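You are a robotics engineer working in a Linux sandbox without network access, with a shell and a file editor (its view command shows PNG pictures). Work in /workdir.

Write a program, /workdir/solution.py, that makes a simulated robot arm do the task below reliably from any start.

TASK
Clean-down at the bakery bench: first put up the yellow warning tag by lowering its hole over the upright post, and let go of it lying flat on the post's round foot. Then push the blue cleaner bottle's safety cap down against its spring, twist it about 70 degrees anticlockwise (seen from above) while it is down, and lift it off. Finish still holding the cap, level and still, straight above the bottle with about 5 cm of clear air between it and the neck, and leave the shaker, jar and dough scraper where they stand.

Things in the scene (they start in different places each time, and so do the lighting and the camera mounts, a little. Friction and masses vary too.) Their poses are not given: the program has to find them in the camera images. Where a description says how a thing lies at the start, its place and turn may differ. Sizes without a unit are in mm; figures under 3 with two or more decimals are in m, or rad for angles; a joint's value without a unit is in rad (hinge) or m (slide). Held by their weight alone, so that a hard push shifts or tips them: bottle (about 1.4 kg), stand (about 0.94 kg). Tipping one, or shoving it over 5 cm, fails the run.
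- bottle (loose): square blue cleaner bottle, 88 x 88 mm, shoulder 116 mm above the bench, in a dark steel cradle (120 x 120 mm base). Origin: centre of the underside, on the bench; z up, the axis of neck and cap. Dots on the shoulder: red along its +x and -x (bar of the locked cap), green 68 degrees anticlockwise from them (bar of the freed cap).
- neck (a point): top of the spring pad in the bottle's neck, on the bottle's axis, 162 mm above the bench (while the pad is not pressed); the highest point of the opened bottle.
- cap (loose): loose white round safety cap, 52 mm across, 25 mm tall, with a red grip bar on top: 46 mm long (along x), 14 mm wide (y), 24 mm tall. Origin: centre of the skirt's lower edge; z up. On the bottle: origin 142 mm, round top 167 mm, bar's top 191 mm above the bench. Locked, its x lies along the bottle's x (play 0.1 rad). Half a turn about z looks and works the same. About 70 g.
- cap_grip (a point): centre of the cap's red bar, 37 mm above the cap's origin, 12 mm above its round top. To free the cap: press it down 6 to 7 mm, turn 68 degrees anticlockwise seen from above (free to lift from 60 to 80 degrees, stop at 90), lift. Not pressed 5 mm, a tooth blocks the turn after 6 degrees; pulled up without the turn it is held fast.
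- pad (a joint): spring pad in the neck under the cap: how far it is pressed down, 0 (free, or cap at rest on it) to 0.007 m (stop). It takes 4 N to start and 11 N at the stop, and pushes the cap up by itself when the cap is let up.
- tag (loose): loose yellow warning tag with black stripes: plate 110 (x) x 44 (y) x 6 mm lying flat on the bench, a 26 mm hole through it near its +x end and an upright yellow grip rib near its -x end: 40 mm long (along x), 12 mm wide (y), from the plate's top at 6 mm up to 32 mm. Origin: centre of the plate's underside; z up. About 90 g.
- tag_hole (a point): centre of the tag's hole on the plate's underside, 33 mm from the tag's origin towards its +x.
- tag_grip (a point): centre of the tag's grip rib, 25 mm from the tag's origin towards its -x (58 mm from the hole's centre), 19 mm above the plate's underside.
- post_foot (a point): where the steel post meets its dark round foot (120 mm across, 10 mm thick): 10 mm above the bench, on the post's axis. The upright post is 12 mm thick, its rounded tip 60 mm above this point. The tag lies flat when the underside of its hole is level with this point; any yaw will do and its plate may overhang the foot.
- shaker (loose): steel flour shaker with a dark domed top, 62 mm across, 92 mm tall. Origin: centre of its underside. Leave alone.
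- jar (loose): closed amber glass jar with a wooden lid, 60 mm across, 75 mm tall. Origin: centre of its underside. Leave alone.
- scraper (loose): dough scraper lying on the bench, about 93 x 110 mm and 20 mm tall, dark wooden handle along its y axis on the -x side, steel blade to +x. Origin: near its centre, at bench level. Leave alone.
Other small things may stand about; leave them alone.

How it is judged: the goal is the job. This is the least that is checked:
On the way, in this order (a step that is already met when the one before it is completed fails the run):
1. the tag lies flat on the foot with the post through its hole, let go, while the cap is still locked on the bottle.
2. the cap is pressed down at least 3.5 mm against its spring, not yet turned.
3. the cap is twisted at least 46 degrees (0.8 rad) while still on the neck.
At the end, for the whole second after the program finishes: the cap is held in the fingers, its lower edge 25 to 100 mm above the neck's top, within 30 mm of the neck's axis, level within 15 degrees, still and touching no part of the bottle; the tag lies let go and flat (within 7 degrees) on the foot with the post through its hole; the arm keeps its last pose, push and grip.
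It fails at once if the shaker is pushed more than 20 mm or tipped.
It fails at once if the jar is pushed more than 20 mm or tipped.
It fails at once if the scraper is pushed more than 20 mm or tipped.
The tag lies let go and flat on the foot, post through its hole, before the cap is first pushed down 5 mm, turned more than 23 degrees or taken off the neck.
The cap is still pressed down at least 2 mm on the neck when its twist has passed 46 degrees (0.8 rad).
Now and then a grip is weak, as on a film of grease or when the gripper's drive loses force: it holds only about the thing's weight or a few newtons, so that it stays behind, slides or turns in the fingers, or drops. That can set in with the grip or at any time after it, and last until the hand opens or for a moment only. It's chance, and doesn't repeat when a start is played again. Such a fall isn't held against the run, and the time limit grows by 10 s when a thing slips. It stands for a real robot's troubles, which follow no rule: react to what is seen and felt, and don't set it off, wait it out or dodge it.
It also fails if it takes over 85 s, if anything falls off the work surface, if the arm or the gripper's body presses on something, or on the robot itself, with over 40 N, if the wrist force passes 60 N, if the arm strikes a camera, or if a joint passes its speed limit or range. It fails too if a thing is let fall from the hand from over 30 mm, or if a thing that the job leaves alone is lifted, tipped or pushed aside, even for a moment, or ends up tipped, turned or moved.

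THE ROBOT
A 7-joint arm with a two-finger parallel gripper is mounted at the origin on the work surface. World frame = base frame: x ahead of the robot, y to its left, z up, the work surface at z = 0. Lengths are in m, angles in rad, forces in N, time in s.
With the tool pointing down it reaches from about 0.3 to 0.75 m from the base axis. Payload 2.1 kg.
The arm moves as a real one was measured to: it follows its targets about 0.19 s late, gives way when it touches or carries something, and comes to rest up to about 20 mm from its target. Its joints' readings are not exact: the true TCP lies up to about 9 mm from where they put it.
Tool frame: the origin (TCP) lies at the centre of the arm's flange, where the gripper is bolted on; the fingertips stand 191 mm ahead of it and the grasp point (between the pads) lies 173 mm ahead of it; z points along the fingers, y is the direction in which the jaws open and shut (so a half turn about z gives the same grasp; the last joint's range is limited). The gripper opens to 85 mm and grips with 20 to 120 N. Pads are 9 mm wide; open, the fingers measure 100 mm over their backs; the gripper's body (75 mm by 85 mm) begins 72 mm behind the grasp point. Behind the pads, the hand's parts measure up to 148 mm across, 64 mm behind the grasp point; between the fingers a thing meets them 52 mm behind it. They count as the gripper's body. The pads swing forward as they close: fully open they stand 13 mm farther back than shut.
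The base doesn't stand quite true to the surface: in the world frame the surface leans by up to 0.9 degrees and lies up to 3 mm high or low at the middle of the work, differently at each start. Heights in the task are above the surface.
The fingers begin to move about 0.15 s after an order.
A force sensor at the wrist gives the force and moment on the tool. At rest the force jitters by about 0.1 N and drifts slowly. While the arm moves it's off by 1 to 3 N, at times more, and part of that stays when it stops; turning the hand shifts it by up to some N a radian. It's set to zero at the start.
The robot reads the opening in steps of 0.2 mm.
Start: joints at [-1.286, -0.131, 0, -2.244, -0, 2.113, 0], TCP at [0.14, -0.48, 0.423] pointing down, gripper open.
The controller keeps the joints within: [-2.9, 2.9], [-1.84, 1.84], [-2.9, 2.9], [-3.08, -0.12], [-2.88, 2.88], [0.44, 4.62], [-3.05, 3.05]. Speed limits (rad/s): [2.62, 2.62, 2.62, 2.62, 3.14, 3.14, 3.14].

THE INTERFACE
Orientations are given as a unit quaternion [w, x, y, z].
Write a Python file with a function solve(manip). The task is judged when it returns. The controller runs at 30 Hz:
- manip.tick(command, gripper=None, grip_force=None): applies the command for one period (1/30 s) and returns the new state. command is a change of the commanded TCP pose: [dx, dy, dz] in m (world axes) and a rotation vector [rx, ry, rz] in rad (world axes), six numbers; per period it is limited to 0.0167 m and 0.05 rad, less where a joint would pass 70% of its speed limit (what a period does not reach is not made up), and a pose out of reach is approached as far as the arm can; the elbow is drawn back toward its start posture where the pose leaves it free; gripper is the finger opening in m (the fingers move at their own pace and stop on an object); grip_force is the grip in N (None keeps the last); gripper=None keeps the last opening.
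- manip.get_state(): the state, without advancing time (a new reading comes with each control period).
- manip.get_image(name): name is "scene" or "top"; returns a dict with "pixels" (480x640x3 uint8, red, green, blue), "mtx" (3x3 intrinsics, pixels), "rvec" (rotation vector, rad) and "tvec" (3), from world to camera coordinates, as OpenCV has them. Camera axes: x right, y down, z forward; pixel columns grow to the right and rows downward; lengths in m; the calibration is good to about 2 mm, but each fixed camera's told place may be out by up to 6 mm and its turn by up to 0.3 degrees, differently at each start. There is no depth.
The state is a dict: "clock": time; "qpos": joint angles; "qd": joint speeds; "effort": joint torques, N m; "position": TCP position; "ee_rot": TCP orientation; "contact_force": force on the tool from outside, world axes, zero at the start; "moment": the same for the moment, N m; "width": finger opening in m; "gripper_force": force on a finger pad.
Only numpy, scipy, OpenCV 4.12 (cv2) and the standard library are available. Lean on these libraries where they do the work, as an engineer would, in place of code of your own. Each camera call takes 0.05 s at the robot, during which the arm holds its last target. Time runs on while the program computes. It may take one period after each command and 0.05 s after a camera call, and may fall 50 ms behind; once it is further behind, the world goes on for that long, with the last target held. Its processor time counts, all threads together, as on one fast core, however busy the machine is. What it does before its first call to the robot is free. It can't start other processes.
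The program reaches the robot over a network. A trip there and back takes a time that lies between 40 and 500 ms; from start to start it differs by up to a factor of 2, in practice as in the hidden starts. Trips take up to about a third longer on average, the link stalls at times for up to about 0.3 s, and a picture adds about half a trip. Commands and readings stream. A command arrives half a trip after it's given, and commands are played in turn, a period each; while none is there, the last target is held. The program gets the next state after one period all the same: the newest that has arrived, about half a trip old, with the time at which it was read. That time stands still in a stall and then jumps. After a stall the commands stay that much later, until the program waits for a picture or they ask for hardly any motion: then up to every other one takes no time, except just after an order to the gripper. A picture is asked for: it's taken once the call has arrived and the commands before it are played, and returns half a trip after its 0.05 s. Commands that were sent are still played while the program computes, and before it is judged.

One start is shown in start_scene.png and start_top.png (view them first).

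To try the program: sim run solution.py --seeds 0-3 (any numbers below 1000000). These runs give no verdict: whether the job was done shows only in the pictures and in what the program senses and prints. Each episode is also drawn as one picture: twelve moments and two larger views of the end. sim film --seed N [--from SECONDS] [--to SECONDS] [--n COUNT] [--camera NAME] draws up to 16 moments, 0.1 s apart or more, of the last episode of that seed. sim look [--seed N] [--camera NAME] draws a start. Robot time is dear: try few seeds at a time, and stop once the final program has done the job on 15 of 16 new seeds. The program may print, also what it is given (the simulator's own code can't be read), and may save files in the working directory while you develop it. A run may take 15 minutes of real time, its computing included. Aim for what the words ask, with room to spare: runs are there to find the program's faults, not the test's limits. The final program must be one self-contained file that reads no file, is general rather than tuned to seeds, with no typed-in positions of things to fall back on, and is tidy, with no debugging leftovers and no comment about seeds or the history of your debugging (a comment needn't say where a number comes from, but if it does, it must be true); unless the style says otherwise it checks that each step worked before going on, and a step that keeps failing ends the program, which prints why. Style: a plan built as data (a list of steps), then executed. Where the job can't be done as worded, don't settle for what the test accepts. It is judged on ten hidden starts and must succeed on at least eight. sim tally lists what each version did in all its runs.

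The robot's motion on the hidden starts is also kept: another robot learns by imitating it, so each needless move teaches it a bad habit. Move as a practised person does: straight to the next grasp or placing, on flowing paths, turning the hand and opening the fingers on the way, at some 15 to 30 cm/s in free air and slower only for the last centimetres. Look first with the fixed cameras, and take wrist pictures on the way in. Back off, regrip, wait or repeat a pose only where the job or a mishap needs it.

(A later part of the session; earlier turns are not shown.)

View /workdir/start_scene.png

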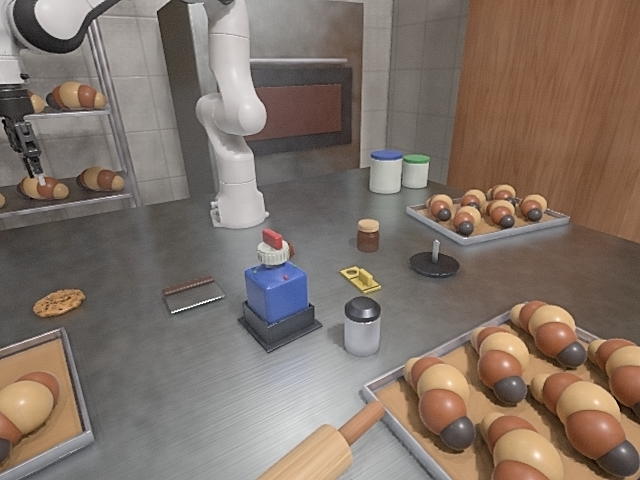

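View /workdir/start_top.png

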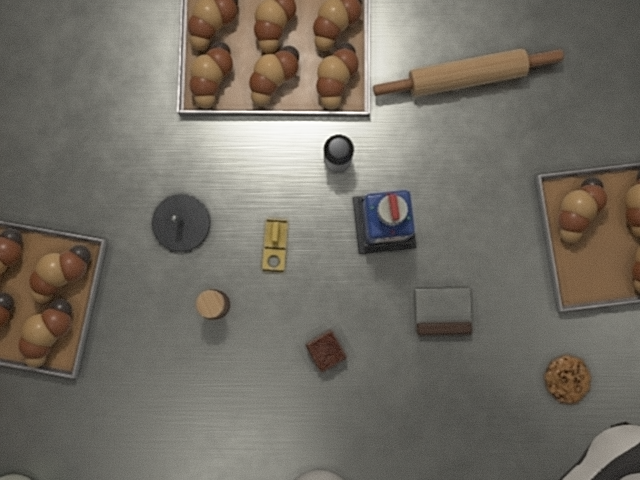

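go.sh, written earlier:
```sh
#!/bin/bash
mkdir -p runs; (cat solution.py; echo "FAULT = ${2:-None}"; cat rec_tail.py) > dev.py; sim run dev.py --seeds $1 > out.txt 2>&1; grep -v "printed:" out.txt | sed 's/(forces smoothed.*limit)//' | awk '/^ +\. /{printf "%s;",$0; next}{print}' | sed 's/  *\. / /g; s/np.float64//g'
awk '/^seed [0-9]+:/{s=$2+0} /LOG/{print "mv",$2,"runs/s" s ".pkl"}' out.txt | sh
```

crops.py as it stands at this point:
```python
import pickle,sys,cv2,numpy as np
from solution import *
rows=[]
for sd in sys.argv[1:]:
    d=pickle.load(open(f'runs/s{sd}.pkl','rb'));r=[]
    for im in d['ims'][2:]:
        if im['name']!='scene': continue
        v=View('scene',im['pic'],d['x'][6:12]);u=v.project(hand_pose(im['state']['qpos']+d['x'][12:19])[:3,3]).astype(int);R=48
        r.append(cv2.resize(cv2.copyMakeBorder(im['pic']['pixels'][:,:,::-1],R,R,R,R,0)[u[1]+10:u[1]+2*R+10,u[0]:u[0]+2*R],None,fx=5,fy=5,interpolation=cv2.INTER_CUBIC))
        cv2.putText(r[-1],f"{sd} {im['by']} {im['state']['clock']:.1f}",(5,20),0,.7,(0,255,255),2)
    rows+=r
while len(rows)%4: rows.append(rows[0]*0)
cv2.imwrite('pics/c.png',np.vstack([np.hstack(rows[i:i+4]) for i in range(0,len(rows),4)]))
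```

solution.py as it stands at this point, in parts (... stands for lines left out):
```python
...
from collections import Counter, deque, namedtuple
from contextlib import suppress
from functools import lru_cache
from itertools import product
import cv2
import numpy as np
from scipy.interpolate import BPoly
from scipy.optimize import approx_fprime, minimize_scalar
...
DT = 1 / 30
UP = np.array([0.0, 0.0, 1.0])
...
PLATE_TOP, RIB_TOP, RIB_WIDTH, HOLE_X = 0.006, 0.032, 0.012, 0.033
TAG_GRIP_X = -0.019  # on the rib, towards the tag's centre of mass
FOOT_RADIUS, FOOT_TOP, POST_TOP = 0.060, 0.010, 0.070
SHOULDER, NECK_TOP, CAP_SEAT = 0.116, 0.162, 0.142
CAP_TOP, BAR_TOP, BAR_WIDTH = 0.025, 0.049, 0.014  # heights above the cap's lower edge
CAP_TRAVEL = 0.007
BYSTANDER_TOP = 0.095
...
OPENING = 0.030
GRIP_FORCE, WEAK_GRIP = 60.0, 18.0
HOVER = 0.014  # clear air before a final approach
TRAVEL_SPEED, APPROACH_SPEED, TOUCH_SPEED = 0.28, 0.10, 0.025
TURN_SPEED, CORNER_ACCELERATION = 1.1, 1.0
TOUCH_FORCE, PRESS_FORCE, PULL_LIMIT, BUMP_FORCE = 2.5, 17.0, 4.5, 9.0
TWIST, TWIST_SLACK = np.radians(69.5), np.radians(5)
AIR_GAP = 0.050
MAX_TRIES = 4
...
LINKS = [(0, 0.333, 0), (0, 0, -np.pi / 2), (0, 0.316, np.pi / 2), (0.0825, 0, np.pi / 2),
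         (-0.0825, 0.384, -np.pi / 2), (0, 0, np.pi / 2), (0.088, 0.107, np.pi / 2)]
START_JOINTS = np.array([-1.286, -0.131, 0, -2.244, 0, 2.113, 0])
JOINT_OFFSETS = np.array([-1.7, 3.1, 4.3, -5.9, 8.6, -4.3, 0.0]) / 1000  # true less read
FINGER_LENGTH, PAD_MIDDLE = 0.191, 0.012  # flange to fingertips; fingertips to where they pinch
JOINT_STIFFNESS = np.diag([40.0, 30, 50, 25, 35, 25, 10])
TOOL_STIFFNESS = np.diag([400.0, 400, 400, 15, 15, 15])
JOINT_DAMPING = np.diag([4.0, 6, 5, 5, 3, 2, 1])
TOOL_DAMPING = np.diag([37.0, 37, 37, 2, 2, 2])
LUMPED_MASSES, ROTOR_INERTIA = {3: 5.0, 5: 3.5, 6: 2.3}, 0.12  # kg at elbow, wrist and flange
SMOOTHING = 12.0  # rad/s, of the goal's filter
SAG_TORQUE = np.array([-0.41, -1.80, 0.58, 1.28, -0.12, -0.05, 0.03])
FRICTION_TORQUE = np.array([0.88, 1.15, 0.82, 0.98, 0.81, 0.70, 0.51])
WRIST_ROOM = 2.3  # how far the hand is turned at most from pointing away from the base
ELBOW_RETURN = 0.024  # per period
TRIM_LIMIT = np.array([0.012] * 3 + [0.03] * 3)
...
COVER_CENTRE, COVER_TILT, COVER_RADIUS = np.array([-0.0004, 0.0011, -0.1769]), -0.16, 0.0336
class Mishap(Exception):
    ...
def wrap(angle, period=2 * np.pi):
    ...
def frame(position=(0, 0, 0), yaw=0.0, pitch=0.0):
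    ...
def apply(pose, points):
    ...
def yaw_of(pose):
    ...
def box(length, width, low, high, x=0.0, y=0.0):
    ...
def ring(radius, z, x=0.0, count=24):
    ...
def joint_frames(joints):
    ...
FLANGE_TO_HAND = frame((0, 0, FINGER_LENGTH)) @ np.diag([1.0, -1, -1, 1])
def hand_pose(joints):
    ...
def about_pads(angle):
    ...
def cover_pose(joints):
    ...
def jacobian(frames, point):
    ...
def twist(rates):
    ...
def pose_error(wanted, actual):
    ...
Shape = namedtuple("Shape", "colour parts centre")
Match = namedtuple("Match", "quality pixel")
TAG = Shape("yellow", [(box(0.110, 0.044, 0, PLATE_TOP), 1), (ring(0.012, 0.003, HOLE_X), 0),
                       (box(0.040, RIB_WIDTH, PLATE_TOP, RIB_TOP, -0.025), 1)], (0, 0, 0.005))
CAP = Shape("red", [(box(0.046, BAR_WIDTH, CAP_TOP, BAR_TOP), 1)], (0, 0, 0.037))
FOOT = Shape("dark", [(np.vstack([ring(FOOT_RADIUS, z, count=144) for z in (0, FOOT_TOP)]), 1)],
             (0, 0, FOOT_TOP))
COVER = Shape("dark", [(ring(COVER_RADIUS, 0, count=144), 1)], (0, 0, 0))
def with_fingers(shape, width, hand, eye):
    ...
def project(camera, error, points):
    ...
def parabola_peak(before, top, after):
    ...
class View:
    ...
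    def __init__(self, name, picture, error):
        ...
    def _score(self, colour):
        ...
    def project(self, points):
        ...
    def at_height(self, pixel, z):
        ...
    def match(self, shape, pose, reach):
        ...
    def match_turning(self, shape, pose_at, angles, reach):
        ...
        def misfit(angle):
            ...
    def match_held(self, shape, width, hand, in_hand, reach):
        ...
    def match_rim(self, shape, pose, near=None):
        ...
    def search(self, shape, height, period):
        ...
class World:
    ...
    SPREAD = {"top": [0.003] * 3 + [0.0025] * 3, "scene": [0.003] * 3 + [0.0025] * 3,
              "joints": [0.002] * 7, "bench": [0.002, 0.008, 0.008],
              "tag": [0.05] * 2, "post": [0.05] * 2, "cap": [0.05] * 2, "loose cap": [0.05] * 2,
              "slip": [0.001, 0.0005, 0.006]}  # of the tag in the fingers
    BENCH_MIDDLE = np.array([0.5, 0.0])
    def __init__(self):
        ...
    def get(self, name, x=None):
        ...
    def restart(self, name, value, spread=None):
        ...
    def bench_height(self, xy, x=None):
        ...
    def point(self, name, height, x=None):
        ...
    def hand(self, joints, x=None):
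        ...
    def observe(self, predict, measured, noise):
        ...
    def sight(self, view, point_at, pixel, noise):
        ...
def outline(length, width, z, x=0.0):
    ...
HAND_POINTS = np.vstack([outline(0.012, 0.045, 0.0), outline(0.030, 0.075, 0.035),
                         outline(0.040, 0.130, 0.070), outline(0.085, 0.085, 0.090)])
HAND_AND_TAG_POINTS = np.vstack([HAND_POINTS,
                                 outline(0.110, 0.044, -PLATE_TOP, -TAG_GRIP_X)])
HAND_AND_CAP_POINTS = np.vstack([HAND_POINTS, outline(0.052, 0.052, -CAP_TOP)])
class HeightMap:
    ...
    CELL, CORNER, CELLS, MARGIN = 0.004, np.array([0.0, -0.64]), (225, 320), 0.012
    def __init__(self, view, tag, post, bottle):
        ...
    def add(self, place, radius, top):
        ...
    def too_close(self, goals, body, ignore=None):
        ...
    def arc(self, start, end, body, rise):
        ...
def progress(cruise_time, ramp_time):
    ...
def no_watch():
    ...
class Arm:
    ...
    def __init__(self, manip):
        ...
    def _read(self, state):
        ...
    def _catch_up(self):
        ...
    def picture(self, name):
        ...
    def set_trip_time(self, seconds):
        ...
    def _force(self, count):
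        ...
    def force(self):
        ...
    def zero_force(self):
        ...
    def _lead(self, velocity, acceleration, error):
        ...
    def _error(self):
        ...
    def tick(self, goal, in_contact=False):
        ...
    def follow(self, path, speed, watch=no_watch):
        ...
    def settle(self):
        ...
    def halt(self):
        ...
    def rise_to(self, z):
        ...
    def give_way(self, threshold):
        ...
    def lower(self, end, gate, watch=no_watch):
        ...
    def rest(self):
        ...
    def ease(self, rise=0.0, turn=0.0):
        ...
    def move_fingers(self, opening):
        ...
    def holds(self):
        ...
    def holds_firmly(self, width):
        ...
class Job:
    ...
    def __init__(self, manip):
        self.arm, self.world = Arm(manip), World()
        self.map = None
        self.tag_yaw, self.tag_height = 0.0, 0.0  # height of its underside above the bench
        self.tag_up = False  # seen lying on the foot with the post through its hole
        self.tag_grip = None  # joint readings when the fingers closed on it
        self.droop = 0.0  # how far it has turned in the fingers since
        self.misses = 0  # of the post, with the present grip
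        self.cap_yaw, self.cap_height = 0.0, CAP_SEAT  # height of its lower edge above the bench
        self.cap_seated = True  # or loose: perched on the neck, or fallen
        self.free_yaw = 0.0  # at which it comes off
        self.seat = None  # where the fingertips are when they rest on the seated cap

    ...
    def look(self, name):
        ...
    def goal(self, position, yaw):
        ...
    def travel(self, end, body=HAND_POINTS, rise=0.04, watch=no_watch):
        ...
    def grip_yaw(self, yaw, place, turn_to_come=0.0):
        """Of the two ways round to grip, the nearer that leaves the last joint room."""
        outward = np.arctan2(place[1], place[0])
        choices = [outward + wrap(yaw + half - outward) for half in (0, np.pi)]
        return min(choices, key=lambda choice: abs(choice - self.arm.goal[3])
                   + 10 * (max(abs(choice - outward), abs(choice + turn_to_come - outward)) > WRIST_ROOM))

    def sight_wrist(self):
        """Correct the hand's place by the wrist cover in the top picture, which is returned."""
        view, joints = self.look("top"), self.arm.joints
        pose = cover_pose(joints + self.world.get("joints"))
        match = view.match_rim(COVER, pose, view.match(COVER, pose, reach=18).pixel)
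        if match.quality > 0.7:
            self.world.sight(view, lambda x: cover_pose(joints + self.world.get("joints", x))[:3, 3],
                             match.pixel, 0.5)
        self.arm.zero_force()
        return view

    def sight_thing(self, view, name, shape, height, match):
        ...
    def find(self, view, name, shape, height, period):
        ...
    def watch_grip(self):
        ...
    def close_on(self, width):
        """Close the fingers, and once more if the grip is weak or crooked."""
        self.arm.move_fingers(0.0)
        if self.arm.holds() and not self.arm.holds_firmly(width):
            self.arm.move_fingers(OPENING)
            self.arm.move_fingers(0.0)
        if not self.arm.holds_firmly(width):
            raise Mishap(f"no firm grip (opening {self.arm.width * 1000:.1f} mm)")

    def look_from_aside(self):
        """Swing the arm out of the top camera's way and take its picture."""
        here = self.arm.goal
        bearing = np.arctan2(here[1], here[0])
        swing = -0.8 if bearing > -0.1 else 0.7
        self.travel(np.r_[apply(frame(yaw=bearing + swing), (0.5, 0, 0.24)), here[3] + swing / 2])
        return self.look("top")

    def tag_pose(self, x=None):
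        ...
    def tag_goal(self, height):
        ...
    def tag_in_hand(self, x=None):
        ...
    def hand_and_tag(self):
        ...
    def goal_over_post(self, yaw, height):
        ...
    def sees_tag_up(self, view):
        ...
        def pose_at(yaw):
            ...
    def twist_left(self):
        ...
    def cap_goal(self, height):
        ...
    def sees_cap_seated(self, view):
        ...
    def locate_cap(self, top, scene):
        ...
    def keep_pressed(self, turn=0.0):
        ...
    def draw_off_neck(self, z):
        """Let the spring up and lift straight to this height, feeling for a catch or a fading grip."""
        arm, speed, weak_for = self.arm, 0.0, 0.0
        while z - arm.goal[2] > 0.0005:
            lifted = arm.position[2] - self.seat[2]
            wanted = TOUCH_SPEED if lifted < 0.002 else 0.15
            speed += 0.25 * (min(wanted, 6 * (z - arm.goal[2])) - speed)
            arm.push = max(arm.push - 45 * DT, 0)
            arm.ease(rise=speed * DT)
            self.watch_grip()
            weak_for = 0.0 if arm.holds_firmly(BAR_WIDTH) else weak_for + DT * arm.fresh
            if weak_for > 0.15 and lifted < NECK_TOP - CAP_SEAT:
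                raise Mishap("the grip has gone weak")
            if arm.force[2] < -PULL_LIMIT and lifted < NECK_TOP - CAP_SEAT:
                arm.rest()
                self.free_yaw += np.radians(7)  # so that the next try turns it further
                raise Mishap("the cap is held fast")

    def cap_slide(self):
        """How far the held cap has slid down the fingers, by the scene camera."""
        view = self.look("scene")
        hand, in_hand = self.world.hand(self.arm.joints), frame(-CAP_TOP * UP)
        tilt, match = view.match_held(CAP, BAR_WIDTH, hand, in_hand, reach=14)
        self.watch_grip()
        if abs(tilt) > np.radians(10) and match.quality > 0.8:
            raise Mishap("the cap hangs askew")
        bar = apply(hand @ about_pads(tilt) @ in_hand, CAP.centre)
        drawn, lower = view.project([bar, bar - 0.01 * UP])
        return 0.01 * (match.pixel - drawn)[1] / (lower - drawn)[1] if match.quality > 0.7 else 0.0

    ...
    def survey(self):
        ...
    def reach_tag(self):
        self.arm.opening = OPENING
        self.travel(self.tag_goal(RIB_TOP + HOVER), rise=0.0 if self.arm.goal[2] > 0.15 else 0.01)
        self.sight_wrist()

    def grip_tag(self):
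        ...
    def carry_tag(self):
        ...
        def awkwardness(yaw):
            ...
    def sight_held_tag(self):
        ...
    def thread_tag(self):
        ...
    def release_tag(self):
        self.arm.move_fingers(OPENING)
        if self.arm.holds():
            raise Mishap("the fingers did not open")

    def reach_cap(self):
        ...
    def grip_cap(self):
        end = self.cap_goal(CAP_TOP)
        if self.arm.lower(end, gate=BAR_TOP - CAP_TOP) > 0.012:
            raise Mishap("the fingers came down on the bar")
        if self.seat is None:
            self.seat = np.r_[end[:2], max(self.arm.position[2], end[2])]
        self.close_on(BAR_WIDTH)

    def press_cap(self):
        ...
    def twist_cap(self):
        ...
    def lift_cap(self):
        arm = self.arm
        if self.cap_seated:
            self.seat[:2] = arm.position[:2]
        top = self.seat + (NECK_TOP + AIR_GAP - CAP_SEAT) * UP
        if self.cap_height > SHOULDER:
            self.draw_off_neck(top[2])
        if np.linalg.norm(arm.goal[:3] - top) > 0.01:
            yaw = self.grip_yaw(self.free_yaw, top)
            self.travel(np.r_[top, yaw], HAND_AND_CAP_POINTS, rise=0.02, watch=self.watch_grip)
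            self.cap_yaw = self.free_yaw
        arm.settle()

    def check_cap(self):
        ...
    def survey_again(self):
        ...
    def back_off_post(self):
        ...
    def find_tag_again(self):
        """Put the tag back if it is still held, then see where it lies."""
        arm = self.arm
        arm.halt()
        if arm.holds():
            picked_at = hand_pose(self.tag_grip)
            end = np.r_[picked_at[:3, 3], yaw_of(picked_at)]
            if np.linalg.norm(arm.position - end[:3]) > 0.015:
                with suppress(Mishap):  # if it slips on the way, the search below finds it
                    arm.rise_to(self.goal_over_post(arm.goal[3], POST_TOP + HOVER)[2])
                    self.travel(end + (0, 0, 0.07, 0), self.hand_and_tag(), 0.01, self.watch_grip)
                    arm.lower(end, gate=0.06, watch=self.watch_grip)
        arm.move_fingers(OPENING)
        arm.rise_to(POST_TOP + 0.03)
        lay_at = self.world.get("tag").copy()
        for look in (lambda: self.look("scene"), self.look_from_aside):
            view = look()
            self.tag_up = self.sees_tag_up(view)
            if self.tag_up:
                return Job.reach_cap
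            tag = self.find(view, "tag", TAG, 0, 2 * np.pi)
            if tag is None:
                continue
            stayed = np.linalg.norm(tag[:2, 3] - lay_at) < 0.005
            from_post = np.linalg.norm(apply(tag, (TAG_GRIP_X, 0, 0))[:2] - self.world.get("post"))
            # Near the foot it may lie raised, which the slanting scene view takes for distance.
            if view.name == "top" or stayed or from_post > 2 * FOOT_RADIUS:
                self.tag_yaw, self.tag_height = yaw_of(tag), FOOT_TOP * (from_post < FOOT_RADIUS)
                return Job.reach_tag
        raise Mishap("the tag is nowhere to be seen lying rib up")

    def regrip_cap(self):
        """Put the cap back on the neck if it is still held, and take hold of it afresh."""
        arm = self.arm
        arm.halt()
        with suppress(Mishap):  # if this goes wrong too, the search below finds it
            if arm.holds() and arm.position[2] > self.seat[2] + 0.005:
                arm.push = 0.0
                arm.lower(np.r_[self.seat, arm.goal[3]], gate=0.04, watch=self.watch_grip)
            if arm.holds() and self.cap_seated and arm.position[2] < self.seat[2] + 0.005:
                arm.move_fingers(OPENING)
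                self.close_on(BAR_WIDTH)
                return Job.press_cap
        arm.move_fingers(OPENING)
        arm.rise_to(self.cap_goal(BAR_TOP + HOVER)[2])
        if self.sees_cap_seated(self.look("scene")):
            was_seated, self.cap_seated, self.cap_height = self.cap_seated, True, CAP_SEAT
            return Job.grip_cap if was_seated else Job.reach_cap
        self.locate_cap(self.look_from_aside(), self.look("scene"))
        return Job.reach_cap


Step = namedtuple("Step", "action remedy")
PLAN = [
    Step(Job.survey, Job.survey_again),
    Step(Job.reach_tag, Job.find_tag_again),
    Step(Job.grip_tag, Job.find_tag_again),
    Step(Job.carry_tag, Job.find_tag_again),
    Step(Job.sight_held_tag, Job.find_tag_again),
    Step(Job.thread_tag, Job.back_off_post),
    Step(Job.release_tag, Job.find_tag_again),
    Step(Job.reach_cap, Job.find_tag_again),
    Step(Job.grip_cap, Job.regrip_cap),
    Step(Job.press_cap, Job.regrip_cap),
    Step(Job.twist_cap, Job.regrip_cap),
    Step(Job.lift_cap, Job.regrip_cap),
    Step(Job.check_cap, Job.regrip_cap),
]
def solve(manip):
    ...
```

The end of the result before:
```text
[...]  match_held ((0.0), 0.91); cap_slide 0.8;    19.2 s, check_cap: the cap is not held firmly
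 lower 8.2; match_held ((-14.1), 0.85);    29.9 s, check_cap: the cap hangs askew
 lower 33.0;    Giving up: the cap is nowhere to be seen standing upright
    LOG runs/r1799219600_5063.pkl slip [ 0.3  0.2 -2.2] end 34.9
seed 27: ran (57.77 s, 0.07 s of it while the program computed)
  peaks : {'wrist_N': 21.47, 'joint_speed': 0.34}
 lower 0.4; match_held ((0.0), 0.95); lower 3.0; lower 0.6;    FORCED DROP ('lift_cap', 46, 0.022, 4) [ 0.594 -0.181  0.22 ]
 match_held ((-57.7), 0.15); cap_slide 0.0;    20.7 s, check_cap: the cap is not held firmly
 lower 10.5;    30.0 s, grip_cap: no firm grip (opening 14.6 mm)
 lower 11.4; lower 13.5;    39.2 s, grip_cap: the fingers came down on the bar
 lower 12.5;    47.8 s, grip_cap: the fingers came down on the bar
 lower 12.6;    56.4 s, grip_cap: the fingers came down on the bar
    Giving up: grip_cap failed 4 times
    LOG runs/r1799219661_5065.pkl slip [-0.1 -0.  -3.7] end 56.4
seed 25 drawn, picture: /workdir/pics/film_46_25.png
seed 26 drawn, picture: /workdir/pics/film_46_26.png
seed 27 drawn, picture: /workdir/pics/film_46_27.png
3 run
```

```bash
cd /workdir; cat > capcrops.py <<'E'
import pickle,cv2,sys,numpy as np
from solution import *
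r=[]
for sd in sys.argv[1:]:
  d=pickle.load(open(f'runs/s{sd}.pkl','rb'));n=0
  for im in d['ims'][7:]:
    if im['by']=='sight_wrist' or n>=8: continue
    n+=1
    v=View(im['name'],im['pic'],np.zeros(6));u=v.project(np.r_[d['x'][26:28],.15]).astype(int);R=64 if sd!='25' else 160
    r.append(cv2.resize(cv2.copyMakeBorder(im['pic']['pixels'][:,:,::-1],R,R,R,R,0)[u[1]:u[1]+2*R,u[0]:u[0]+2*R],(384,384),interpolation=cv2.INTER_CUBIC))
    cv2.putText(r[-1],f"{sd} {im['by']} {im['state']['clock']:.1f}",(5,20),0,.7,(0,255,255),2)
while len(r)%5: r.append(r[0]*0)
cv2.imwrite('pics/c.png',np.vstack([np.hstack(r[i:i+5]) for i in range(0,len(r),5)]))
E
python3 capcrops.py 25 26 27
```

View /workdir/pics/c.png

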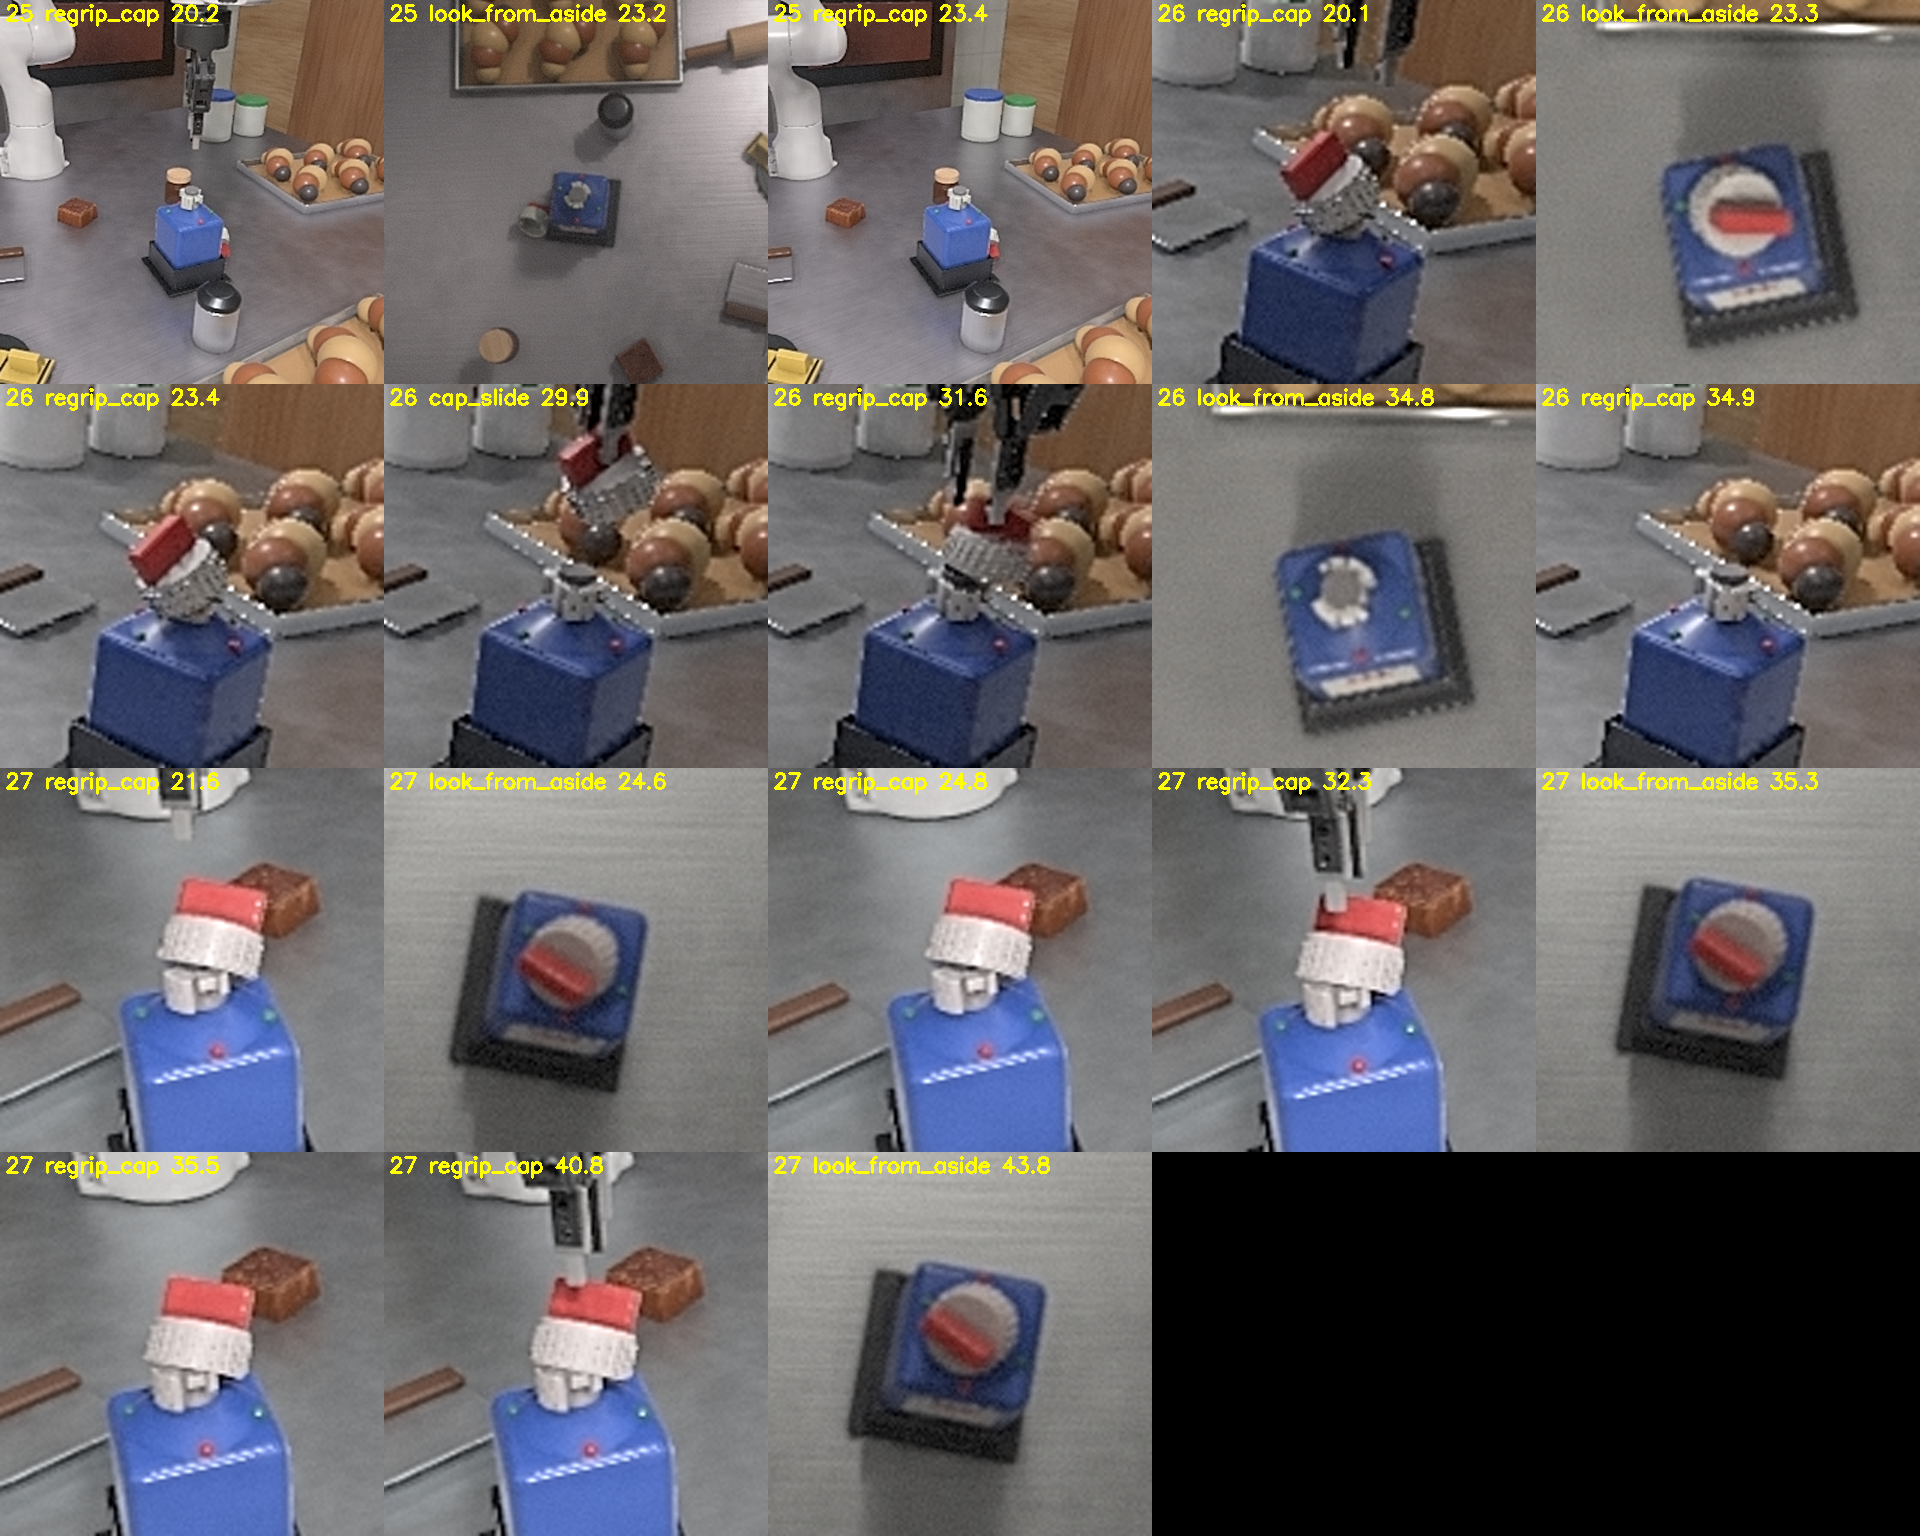

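```bash
cd /workdir; python3 - <<'E'
s=open('solution.py').read()
def rep(a,b):
    global s
    assert s.count(a)==1,(a,s.count(a)); s=s.replace(a,b)
def cut(a,b,new):
    global s
    i=s.index(a);j=s.index(b,i); s=s[:i]+new+s[j:]
cut('''        if arm.holds():
            picked_at''','''        arm.move_fingers(OPENING)
        arm.rise_to(POST_TOP''','''        if arm.holds() and np.linalg.norm(arm.position - hand_pose(self.tag_grip)[:3, 3]) > 0.015:
            arm.rise_to(self.goal_over_post(arm.goal[3], POST_TOP + HOVER)[2])
            self.set_down(PLATE_TOP, self.hand_and_tag())
''')
rep('''    def look_from_aside''','''    def set_down(self, depth, body):
        """Put what is held, reaching depth below the fingertips, where the tag was picked up."""
        picked_at = hand_pose(self.tag_grip)
        end = np.r_[picked_at[:3, 3] + (depth - PLATE_TOP) * UP, yaw_of(picked_at)]
        with suppress(Mishap):  # if it slips on the way, the search that follows finds it
            self.travel(end + (0, 0, 0.05, 0), body, rise=0.01, watch=self.watch_grip)
            self.arm.lower(end, gate=0.04, watch=self.watch_grip)

    def look_from_aside''')
rep('''        """Put the cap back on the neck if it is still held, and take hold of it afresh."""
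        arm = self.arm
        arm.halt()
''','''        """Put the cap down if it is still held, and take hold of it afresh."""
        arm = self.arm
        arm.halt()
        if self.cap_askew:  # it would not go back on the neck, but rights itself on the bench
            self.set_down(CAP_TOP, HAND_AND_CAP_POINTS)
            self.cap_askew, self.cap_seated, self.cap_height = False, False, 0.0
''')
rep('''            if arm.holds() and self.cap_seated and arm.position[2] < self.seat[2] + 0.005:''','''            if arm.holds() and self.cap_seated and arm.position[2] < self.seat[2] + 0.005:''')
rep('''        self.free_yaw = 0.0''','''        self.cap_askew = False  # in the fingers
        self.free_yaw = 0.0''')
rep('''        if abs(tilt) > np.radians(10) and match.quality > 0.8:
''','''        seen = match.quality > 0.7
        self.cap_askew = abs(tilt) > np.radians(8) if seen else not self.cap_seated
        if self.cap_askew:
''')
rep("[1] if match.quality > 0.7 else 0.0","[1] if seen else 0.0")
rep('''gate=BAR_TOP - CAP_TOP) > 0.012''','''gate=BAR_TOP - CAP_TOP) > 0.018''')
rep('''end[2])]
        self.close_on(BAR_WIDTH)
''','''end[2])]
        if self.cap_seated:
            self.close_on(BAR_WIDTH)
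        else:  # perched on the neck it may only come square once it is lifted
            self.arm.move_fingers(0.0)
            self.watch_grip()
''')
rep('''if weak_for > 0.15 and lifted''','''if weak_for > 0.15 and self.cap_seated and lifted''')
rep('''        if self.cap_seated:
            self.seat[:2] = arm.position[:2]
''','''        if self.cap_seated:
            self.seat[:2] = arm.position[:2]
''')
open('solution.py','w').write(s)
E
./go.sh 26-29 "('lift_cap',44,.022,4)"; python3 capcrops.py 26 27 28 29
```

View /workdir/pics/c.png

```text
seed 26: ran (25.13 s, 0.07 s of it while the program computed)
  peaks : {'wrist_N': 19.31, 'joint_speed': 0.38}
 lower -1.2; match_held ((0.0), 0.88); lower -0.4; lower -1.9;    FORCED DROP ('lift_cap', 44, 0.022, 4) [0.643 0.183 0.231]
 match_held ((0.0), 0.92); cap_slide 0.8;    19.1 s, check_cap: the cap is not held firmly
 lower -1.8; match_held ((0.0), 0.88); cap_slide 0.9;    Done: the tag is up and the cap is held above the bottle.
    LOG runs/r1799219807_9988.pkl slip [ 0.3  0.2 -2.3] end 23.8
seed 27: ran (26.16 s, 0.12 s of it while the program computed)
  peaks : {'wrist_N': 21.26, 'joint_speed': 0.34}
 lower 0.4; match_held ((0.0), 0.95); lower 3.0; lower 0.7;    FORCED DROP ('lift_cap', 44, 0.022, 4) [ 0.595 -0.18   0.212]
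 match_held ((-57.7), 0.26);    20.6 s, check_cap: it slipped out of the fingers
    Giving up: the cap is nowhere to be seen standing upright
    LOG runs/r1799219794_9992.pkl slip [-0.2 -0.  -4.1] end 24.8
seed 28: ran (25.46 s, 0.07 s of it while the program computed)
  peaks : {'wrist_N': 19.99, 'joint_speed': 0.45}
 lower 2.0; match_held ((0.0), 0.93); lower 2.5; lower -0.3;    FORCED DROP ('lift_cap', 44, 0.022, 4) [0.678 0.148 0.241]
 match_held ((0.0), 0.95); cap_slide 1.8;    19.6 s, check_cap: the cap is not held firmly
 lower 0.0; match_held ((0.0), 0.95); cap_slide 2.4;    Done: the tag is up and the cap is held above the bottle.
    LOG runs/r1799219806_9991.pkl slip [ 0.3 -0.  -3.7] end 24.1
seed 29: ran (50.18 s, 0.13 s of it while the program computed)
  peaks : {'wrist_N': 18.06, 'joint_speed': 0.49}
 lower 3.2; match_held ((0.0), 0.93); lower 2.2; lower -3.2;    FORCED DROP ('lift_cap', 44, 0.022, 4) [0.586 0.292 0.217]
 match_held ((-44.4), 0.25);    19.8 s, check_cap: it slipped out of the fingers
 lower -2.7; match_held ((-20.7), 0.9);    31.9 s, check_cap: the cap hangs askew
 lower 6.4; lower -2.5; match_held ((0.0), 0.95); cap_slide -1.6;    Done: the tag is up and the cap is held above the bottle.
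    LOG runs/r1799219874_9993.pkl slip [ 0.   0.  -0.5] end 48.8
seed 26 drawn, picture: /workdir/pics/film_50_26.png
seed 27 drawn, picture: /workdir/pics/film_50_27.png
seed 28 drawn, picture: /workdir/pics/film_50_28.png
seed 29 drawn, picture: /workdir/pics/film_50_29.png
4 run
```

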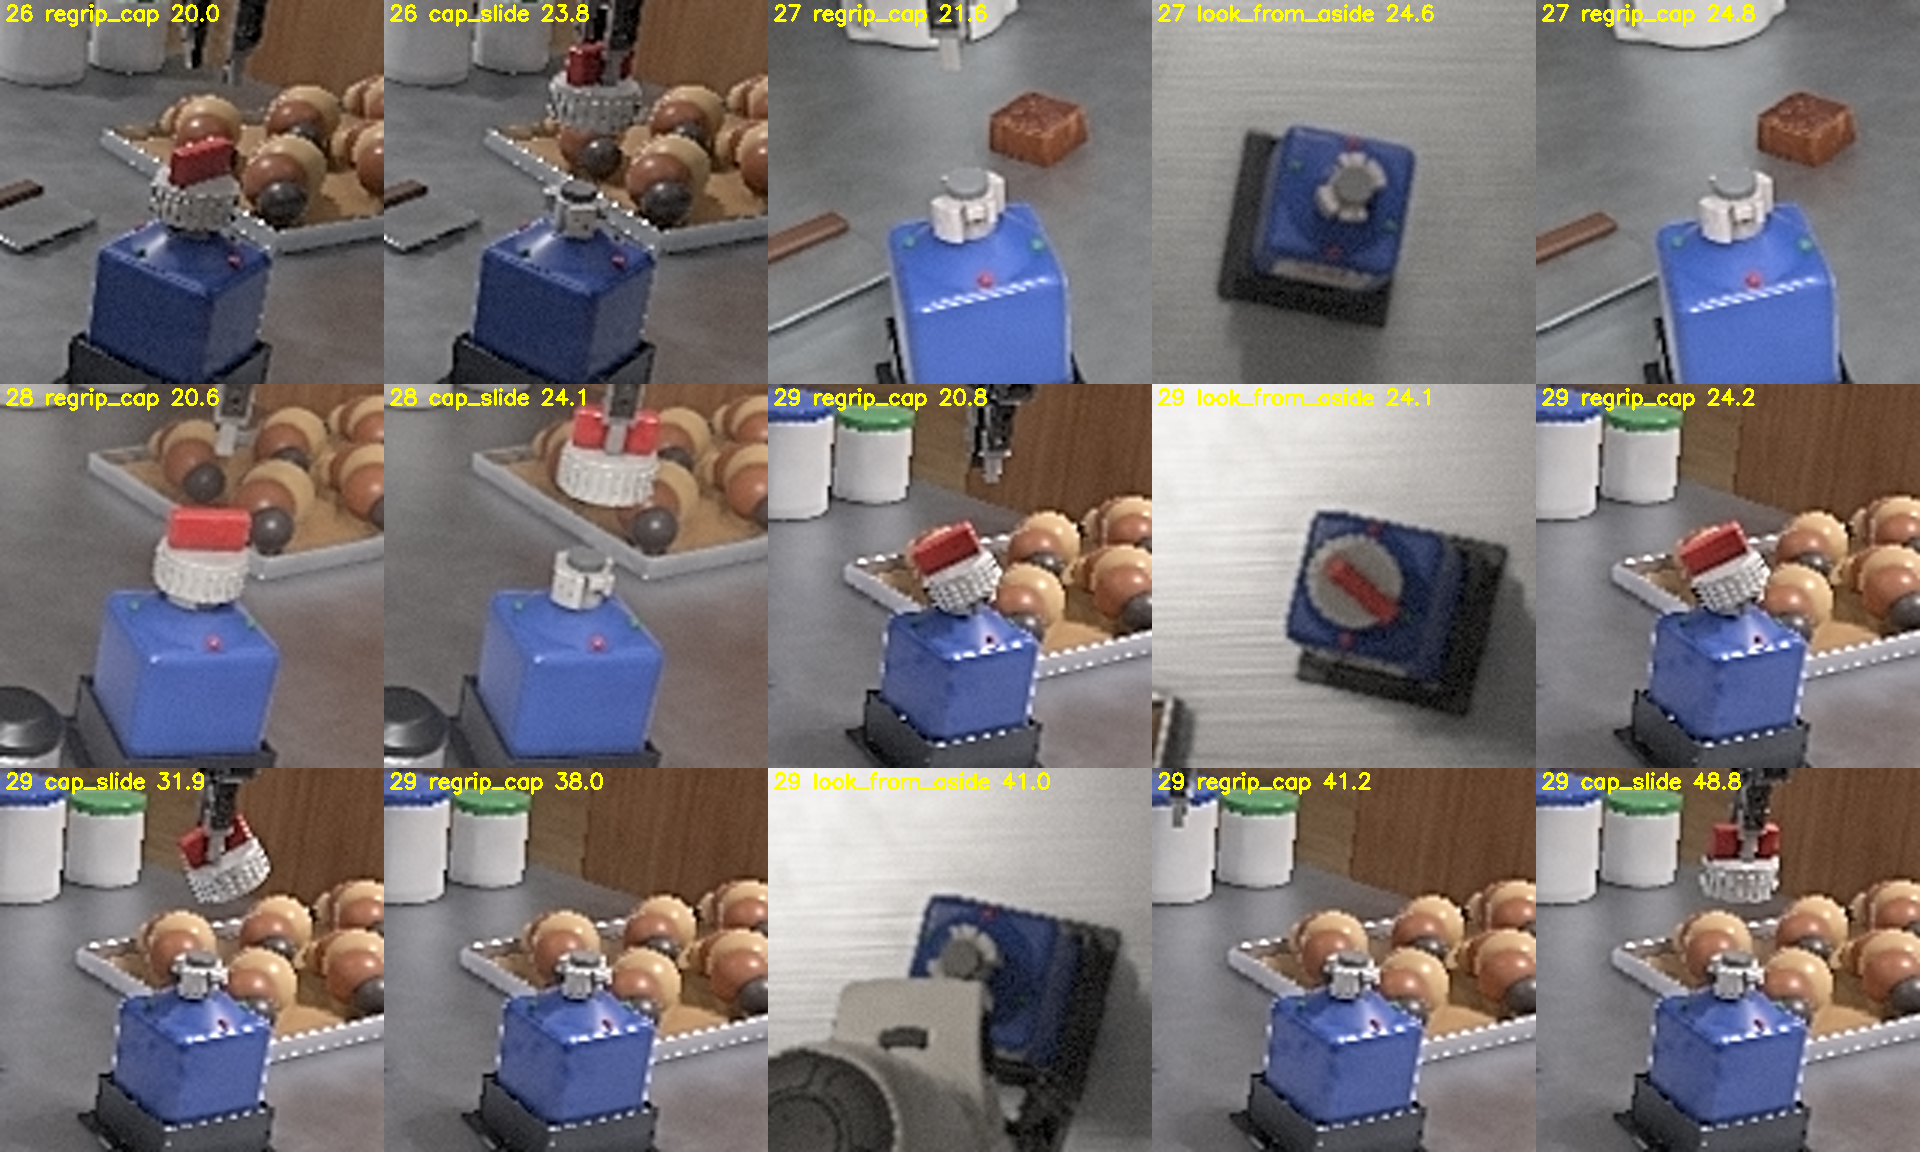

